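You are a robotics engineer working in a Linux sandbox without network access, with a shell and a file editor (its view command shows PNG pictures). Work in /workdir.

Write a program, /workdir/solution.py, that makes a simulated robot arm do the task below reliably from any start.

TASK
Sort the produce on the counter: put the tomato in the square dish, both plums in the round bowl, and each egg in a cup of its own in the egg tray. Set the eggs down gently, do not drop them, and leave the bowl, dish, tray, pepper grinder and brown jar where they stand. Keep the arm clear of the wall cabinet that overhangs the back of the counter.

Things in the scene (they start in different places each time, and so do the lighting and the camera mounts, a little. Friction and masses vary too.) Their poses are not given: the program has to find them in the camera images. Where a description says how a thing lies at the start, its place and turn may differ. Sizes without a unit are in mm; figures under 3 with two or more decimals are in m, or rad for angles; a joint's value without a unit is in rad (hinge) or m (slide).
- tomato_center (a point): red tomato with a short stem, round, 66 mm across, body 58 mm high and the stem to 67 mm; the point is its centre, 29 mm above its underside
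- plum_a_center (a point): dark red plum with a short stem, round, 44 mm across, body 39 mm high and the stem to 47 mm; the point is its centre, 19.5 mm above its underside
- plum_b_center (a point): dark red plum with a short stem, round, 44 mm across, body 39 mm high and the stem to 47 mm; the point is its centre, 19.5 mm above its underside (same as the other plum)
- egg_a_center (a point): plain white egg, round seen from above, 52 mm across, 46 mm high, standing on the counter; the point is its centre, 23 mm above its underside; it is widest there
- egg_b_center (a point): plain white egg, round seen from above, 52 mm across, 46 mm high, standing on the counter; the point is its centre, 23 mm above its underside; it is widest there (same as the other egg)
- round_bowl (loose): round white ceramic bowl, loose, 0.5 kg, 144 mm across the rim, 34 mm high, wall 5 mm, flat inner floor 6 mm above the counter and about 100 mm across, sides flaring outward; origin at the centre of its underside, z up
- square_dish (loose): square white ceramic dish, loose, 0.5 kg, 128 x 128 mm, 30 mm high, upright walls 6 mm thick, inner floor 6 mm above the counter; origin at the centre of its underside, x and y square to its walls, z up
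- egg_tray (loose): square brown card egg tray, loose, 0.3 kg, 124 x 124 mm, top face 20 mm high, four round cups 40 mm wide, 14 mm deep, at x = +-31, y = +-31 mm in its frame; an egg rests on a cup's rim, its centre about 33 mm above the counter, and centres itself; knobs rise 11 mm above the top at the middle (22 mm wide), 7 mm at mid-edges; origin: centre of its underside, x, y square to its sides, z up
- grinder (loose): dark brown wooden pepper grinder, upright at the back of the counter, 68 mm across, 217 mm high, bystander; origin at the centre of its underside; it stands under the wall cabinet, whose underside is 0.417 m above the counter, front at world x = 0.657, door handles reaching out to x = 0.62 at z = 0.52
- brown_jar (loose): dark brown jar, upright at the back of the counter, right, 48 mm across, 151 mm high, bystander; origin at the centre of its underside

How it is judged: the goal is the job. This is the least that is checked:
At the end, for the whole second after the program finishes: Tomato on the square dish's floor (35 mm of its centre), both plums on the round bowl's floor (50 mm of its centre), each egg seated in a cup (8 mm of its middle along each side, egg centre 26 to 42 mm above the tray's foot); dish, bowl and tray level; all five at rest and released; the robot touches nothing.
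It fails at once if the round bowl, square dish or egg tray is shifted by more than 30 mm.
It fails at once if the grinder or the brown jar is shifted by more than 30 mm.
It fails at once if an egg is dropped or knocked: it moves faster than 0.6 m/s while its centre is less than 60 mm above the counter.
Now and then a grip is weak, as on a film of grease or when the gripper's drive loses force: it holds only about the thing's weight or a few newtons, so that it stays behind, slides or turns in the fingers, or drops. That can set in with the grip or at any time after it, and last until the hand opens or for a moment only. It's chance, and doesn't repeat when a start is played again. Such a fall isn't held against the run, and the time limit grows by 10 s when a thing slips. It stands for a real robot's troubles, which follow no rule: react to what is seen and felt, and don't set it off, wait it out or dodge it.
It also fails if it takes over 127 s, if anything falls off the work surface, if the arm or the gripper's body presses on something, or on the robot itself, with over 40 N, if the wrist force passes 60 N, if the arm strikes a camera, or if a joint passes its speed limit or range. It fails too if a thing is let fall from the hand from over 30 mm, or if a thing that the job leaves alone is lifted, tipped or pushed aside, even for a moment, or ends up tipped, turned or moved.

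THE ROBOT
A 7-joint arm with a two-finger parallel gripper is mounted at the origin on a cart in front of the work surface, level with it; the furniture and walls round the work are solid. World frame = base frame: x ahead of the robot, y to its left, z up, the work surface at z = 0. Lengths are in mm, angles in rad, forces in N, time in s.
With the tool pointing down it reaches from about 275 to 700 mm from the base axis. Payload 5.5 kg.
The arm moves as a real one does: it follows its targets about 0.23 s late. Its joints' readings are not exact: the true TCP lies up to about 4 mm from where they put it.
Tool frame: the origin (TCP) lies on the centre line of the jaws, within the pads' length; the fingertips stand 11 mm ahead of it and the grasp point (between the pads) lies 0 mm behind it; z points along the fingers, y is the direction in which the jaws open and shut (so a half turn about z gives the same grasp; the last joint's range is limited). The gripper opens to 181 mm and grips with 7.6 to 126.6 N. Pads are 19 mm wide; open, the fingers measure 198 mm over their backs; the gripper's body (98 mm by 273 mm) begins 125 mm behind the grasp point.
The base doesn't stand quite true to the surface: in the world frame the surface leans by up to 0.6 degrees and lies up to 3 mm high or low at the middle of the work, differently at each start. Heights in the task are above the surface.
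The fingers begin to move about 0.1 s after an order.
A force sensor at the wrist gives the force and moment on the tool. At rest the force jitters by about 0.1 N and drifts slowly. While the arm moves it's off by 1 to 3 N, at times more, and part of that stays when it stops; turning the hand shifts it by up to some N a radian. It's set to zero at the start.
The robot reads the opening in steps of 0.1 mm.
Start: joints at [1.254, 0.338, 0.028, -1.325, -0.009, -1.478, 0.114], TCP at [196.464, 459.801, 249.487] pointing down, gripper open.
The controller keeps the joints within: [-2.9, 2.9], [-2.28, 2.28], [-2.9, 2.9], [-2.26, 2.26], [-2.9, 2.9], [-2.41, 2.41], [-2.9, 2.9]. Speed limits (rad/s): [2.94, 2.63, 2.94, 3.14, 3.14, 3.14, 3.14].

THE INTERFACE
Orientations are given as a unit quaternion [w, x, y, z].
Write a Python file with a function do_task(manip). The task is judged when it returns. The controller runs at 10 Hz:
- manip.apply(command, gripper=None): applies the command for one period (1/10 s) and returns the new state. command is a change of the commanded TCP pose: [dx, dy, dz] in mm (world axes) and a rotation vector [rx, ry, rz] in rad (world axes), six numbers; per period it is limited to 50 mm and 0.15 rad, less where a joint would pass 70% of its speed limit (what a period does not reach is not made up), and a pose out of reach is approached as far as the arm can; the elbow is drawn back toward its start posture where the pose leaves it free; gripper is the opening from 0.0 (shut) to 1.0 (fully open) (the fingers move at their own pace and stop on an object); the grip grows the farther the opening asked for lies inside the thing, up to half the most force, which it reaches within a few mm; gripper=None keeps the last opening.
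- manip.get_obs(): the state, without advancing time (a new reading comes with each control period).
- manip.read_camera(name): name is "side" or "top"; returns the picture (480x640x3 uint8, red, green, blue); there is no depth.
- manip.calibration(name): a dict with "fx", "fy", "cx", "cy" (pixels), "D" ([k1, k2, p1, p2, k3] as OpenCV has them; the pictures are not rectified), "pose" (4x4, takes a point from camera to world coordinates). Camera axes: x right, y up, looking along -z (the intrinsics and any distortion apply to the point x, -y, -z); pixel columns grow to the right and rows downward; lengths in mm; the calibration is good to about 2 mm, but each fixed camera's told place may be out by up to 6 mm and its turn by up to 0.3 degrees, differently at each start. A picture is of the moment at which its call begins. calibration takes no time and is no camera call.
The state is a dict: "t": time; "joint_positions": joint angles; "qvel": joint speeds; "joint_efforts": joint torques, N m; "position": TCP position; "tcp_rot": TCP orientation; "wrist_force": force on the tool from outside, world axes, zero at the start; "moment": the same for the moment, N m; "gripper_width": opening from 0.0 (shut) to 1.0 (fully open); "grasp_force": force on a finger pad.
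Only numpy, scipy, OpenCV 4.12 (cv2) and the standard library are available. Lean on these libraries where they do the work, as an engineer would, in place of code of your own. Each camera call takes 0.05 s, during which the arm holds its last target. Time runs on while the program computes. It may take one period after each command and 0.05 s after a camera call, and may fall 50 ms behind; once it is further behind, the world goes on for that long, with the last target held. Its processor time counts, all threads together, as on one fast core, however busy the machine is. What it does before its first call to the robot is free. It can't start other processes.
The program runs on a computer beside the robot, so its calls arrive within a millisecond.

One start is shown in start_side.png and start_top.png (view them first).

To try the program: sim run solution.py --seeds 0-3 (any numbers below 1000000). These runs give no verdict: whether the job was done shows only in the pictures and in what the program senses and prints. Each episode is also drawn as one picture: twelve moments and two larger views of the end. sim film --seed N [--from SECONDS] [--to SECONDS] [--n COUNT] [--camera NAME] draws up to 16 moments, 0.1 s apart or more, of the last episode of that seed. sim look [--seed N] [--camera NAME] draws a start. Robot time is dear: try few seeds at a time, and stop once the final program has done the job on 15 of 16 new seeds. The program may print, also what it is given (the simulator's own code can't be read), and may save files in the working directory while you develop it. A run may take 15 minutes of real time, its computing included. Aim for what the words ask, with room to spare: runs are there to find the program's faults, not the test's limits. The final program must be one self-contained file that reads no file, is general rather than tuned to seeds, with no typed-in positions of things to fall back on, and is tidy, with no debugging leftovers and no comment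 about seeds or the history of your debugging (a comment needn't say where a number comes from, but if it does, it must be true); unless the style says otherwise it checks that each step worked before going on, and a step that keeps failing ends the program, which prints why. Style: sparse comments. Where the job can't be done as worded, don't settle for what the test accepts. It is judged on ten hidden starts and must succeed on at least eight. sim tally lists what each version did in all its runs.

View /workdir/start_side.png

View /workdir/start_top.png

```bash
cd /workdir; ls -la; sim --help; sim run --help; sim film --help; sim look --help; nproc; python3 -c "import cv2,scipy,sys;print(cv2.__version__,scipy.__version__,sys.version)"
```

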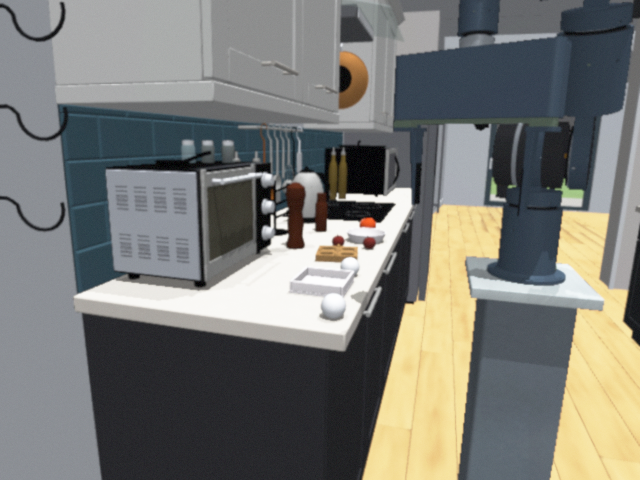

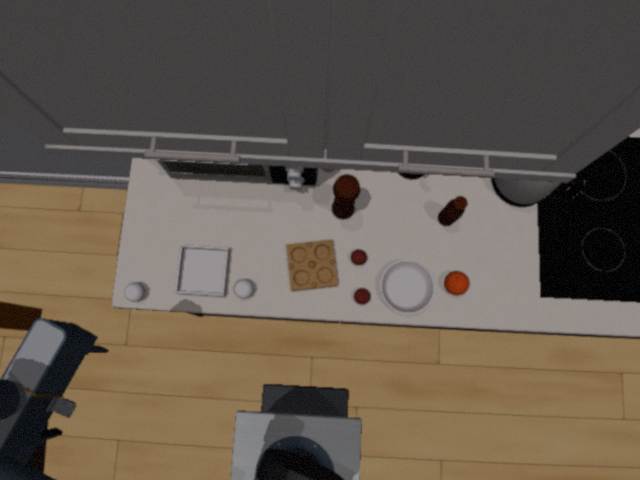

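```text
total 880
drwxr-xr-x  3 agent agent   4096 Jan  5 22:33 .
drwxr-xr-x 23 root  root    4096 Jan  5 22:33 ..
drwxr-xr-x  2 agent agent   4096 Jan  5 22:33 pics
-rw-r--r--  1 agent agent 437420 Jan  1  1970 start_side.png
-rw-r--r--  1 agent agent 449597 Jan  1  1970 start_top.png
usage: sim [-h] {run,look,film,tally} ...

positional arguments:
  {run,look,film,tally}

options:
  -h, --help            show this help message and exit
usage: sim run [-h] [--seeds SEEDS] [--film] program

positional arguments:
  program

options:
  -h, --help     show this help message and exit
  --seeds SEEDS
  --film
usage: sim film [-h] [--seed SEED] [--from START] [--to STOP] [--n N]
                [--camera CAMERA]

options:
  -h, --help       show this help message and exit
  --seed SEED
  --from START
  --to STOP
  --n N
  --camera CAMERA
usage: sim look [-h] [--seed SEED] [--camera CAMERA]

options:
  -h, --help       show this help message and exit
  --seed SEED
  --camera CAMERA
4
4.12.0 1.16.1 3.13.15 (main, Aug  5 2026, 12:25:43) [GCC 15.3.0]
```

```bash
cd /workdir; time sim look --seed 1; sim look --seed 2 --camera top; ls -la pics; sim tally
```

```text
picture: /workdir/pics/look_1.png
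picture: /workdir/pics/look_2.png
total 868
drwxr-xr-x 2 agent agent   4096 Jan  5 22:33 .
drwxr-xr-x 3 agent agent   4096 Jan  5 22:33 ..
-rw-r--r-- 1 agent agent 429495 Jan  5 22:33 look_1.png
-rw-r--r-- 1 agent agent 447876 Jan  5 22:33 look_2.png
no runs yet

real	0m3.695s
user	0m0.028s
sys	0m0.000s
```

```bash
cd /workdir; for s in 0 1 2 3 4 5 6 7 8 9 10 11; do sim look --seed $s --camera top >/dev/null; cp pics/look_$s.png pics/top_$s.png; done
python3 -c "
import cv2,numpy as np
im=[cv2.imread(f'pics/top_{s}.png')[120:380] for s in range(12)]
print(im[0].shape)
cv2.imwrite('m.png',np.vstack([np.hstack(im[i:i+3]) for i in range(0,12,3)]))"
```

View /workdir/m.png

```text
cp: cannot stat 'pics/look_0.png': No such file or directory
[ WARN:0@0.005] global loadsave.cpp:275 findDecoder imread_('pics/top_0.png'): can't open/read file: check file path/integrity
Traceback (most recent call last):
  File "<string>", line 3, in <module>
    im=[cv2.imread(f'pics/top_{s}.png')[120:380] for s in range(12)]
        ~~~~~~~~~~~~~~~~~~~~~~~~~~~~~~~^^^^^^^^^
TypeError: 'NoneType' object is not subscriptable
```

```text
The path /workdir/m.png does not exist. Please provide a valid path.
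```

```bash
cd /workdir; sim look --seed 0 --camera top; ls pics; cp start_top.png pics/top_0.png
python3 -c "
import cv2,numpy as np
im=[cv2.imread(f'pics/top_{s}.png')[120:380] for s in range(12)]
print(im[0].shape)
cv2.imwrite('m.png',np.vstack([np.hstack(im[i:i+3]) for i in range(0,12,3)]))"
```

View /workdir/m.png

```text
picture: /workdir/pics/look_15.png
look_1.png
look_10.png
look_11.png
look_12.png
look_13.png
look_14.png
look_15.png
look_2.png
look_3.png
look_4.png
look_5.png
look_6.png
look_7.png
look_8.png
look_9.png
top_1.png
top_10.png
top_11.png
top_2.png
top_3.png
top_4.png
top_5.png
top_6.png
top_7.png
top_8.png
top_9.png
(260, 640, 3)
```

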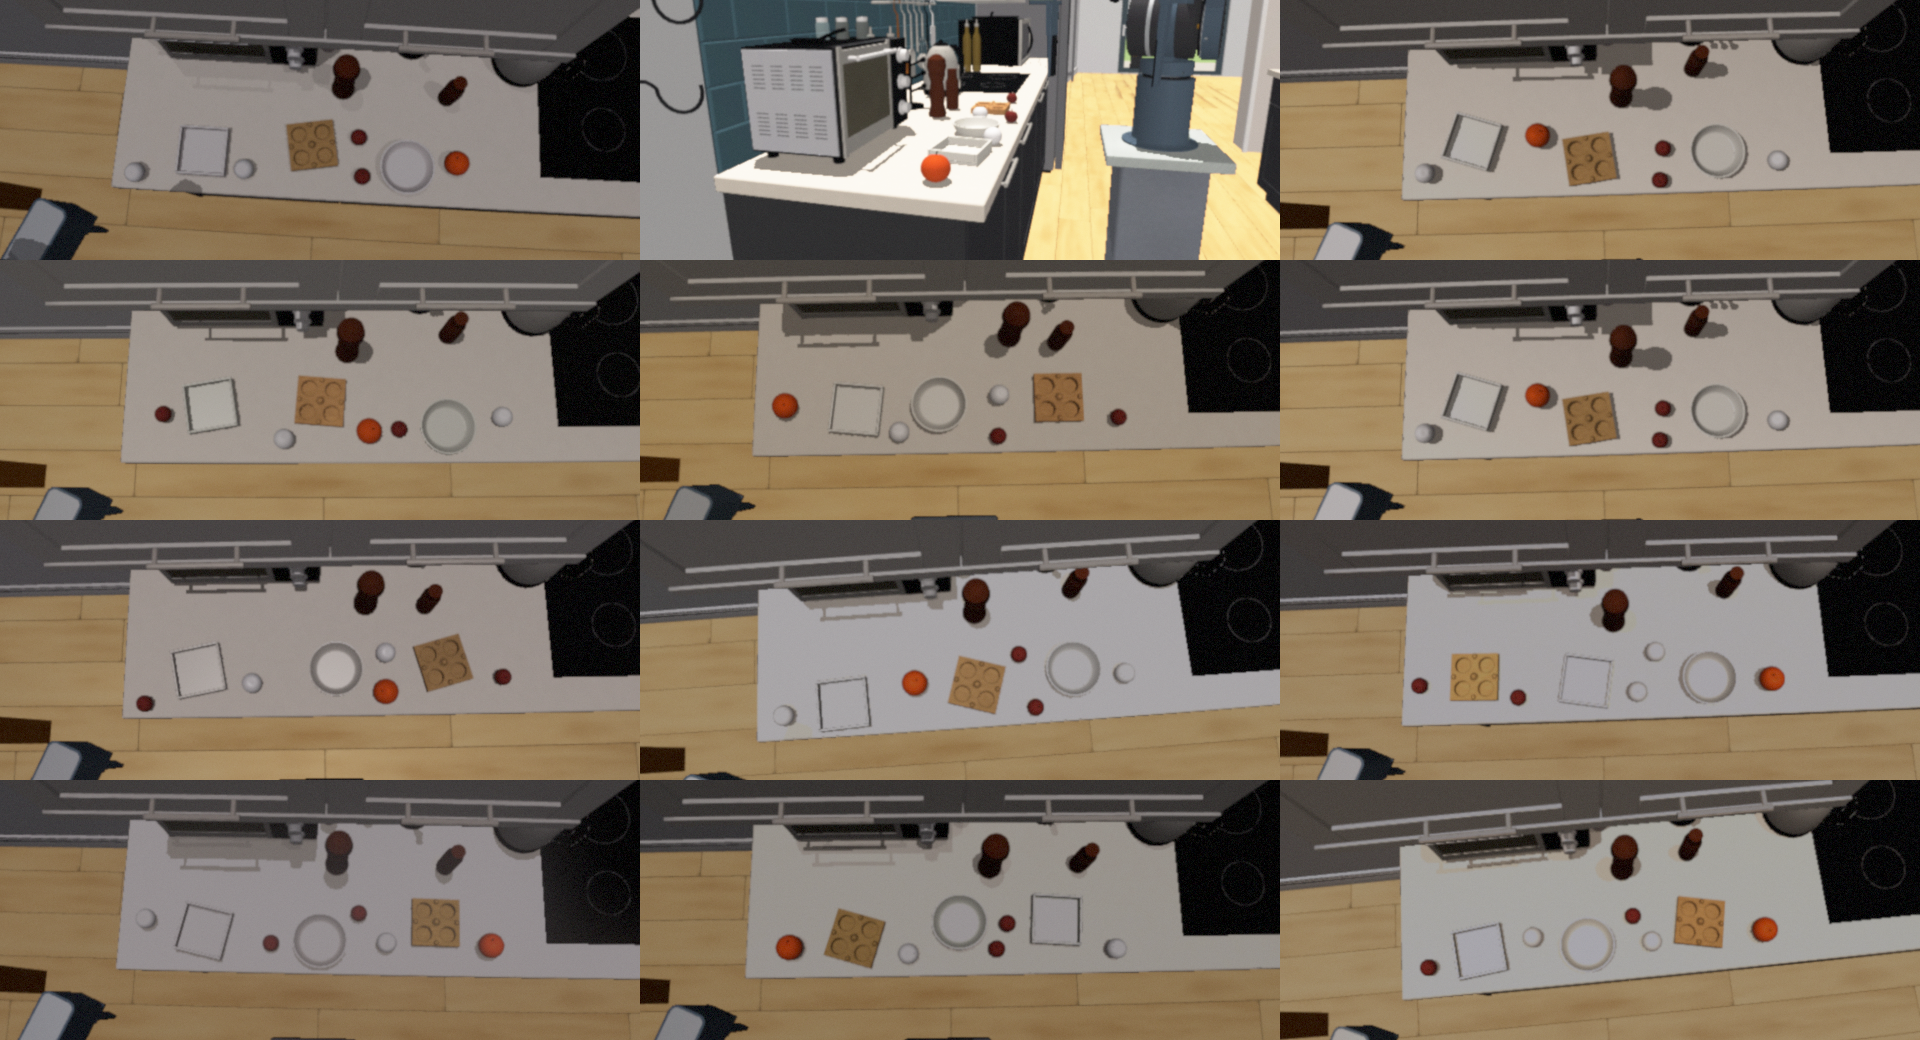

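```bash
cd /workdir; mkdir -p data; cat > grab.py <<'E'
import numpy as np, pickle, time, os
def do_task(m):
    d={'obs':m.get_obs()}
    for c in('top','side'):
        d[c+'_cal']=m.calibration(c); d[c]=[m.read_camera(c) for _ in range(4)]
    n='data/g_%.2f.pkl'%(d['top_cal']['pose'][0][3]*1000+d['top_cal']['pose'][1][3])
    pickle.dump(d,open(n,'wb')); print('FILE',n)
    print(d['obs'],d['top_cal'],d['side_cal'])
E
time sim run grab.py --seeds 0-1; ls data pics
```

```text
seed 0: ran (1.7 s)
  peaks (forces smoothed over 0.04 s; joint_speed as a share of its limit): {'wrist_N': 0.03, 'joint_speed': 0.0}
  printed:
    FILE data/g_335223.22.pkl
    {'t': 0.0, 'joint_positions': array([ 1.25379304,  0.33867879,  0.02809975, -1.32553431, -0.00920343,
           -1.47851366,  0.11411375]), 'qvel': array([-0.00297977, -0.00139226, -0.00256238, -0.00010725,  0.00148599,
            0.00439343,  0.00045554]), 'joint_efforts': array([-5.08740365e-02, -5.57859177e+01, -3.48031750e+00,  3.44407303e+01,
           -2.39387012e+00, -8.18029565e-02,  1.67066789e-02]), 'position': array([196.29663745, 459.55654272, 249.05010972]), 'tcp_rot': array([ 2.57558539e-04,  8.34528034e-01,  5.50965244e-01, -4.40657447e-04]), 'wrist_force': array([0., 0., 0.]), 'moment': array([-0.00306018, -0.00197943, -0.00460299]), 'grasp_force': 0.0, 'gripper_width': 1.0002211900022118} {'fx': 519.0381287743209, 'fy': 519.0381287743209, 'cx': 318.9101037428007, 'cy': 240.06987102433186, 'D': array([-0.05452721,  0.        ,  0.        ,  0.        ,  0.        ]), 'pose': array([[-4.57729385e-03,  9.79354561e-01, -2.02098225e-01,
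             3.35226419e+02],
           [-9.99979230e-01, -5.39980118e-03, -3.51869064e-03,
            -3.20050732e+00],
           [-4.53733596e-03,  2.02077922e-01,  9.79358936e-01,
             1.34118934e+03],
           [ 0.00000000e+00,  0.00000000e+00,  0.00000000e+00,
             1.00000000e+00]])} {'fx': 434.67527656857305, 'fy': 434.67527656857305, 'cx': 320.70333489207934, 'cy': 233.85789665639865, 'D': array([-0.0294594,  0.       ,  0.       ,  0.       ,  0.       ]), 'pose': array([[-9.63741293e-01,  4.22850784e-02, -2.63466682e-01,
             2.24430430e+02],
           [-2.66387722e-01, -2.09823058e-01,  9.40750693e-01,
             1.25236550e+03],
           [-1.55016682e-02,  9.76824578e-01,  2.13479371e-01,
             3.41635712e+02],
           [ 0.00000000e+00,  0.00000000e+00,  0.00000000e+00,
             1.00000000e+00]])}
seed 1: ran (1.7 s)
  peaks (forces smoothed over 0.04 s; joint_speed as a share of its limit): {'wrist_N': 0.03, 'joint_speed': 0.0}
  printed:
    FILE data/g_345817.54.pkl
    {'t': 0.0, 'joint_positions': array([ 1.25380667,  0.33868108,  0.02808935, -1.32554458, -0.00919924,
           -1.47849328,  0.11409618]), 'qvel': array([-0.00264399, -0.0001769 ,  0.003186  ,  0.00236391,  0.00189951,
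            0.00251066,  0.0011404 ]), 'joint_efforts': array([-5.09369526e-01, -5.51351553e+01, -3.55203734e+00,  3.45512282e+01,
           -1.76461299e+00, -2.59858028e-02,  1.64329506e-02]), 'position': array([196.29413322, 459.56064176, 249.0455868 ]), 'tcp_rot': array([ 2.54768443e-04,  8.34522227e-01,  5.50974043e-01, -4.37949033e-04]), 'wrist_force': array([0., 0., 0.]), 'moment': array([ 0.00454228, -0.01039252,  0.00307473]), 'grasp_force': 0.0, 'gripper_width': 1.0002211900022118} {'fx': 519.0381287743209, 'fy': 519.0381287743209, 'cx': 318.9101037428007, 'cy': 240.06987102433186, 'D': array([-0.05452721,  0.        ,  0.        ,  0.        ,  0.        ]), 'pose': array([[-1.89848038e-02,  9.85249964e-01, -1.70064945e-01,
             3.45823232e+02],
           [-9.99811517e-01, -1.80167933e-02,  7.23359257e-03,
            -5.69543374e+00],
           [ 4.06287185e-03,  1.70170219e-01,  9.85406307e-01,
             1.33584296e+03],
           [ 0.00000000e+00,  0.00000000e+00,  0.00000000e+00,
             1.00000000e+00]])} {'fx': 434.67527656857305, 'fy': 434.67527656857305, 'cx': 320.70333489207934, 'cy': 233.85789665639865, 'D': array([-0.0294594,  0.       ,  0.       ,  0.       ,  0.       ]), 'pose': array([[-9.68279679e-01,  5.81393954e-02, -2.43010852e-01,
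             2.44906002e+02],
           [-2.49868500e-01, -2.23576471e-01,  9.42114268e-01,
             1.25943431e+03],
           [ 4.42445319e-04,  9.72950858e-01,  2.31011757e-01,
             3.57088260e+02],
           [ 0.00000000e+00,  0.00000000e+00,  0.00000000e+00,
             1.00000000e+00]])}
2 run
data:
g_335223.22.pkl
g_345817.54.pkl

pics:
look_1.png
look_10.png
look_11.png
look_12.png
look_13.png
look_14.png
look_15.png
look_2.png
look_3.png
look_4.png
look_5.png
look_6.png
look_7.png
look_8.png
look_9.png
top_0.png
top_1.png
top_10.png
top_11.png
top_2.png
top_3.png
top_4.png
top_5.png
top_6.png
top_7.png
top_8.png
top_9.png

real	0m3.690s
user	0m0.024s
sys	0m0.000s
```

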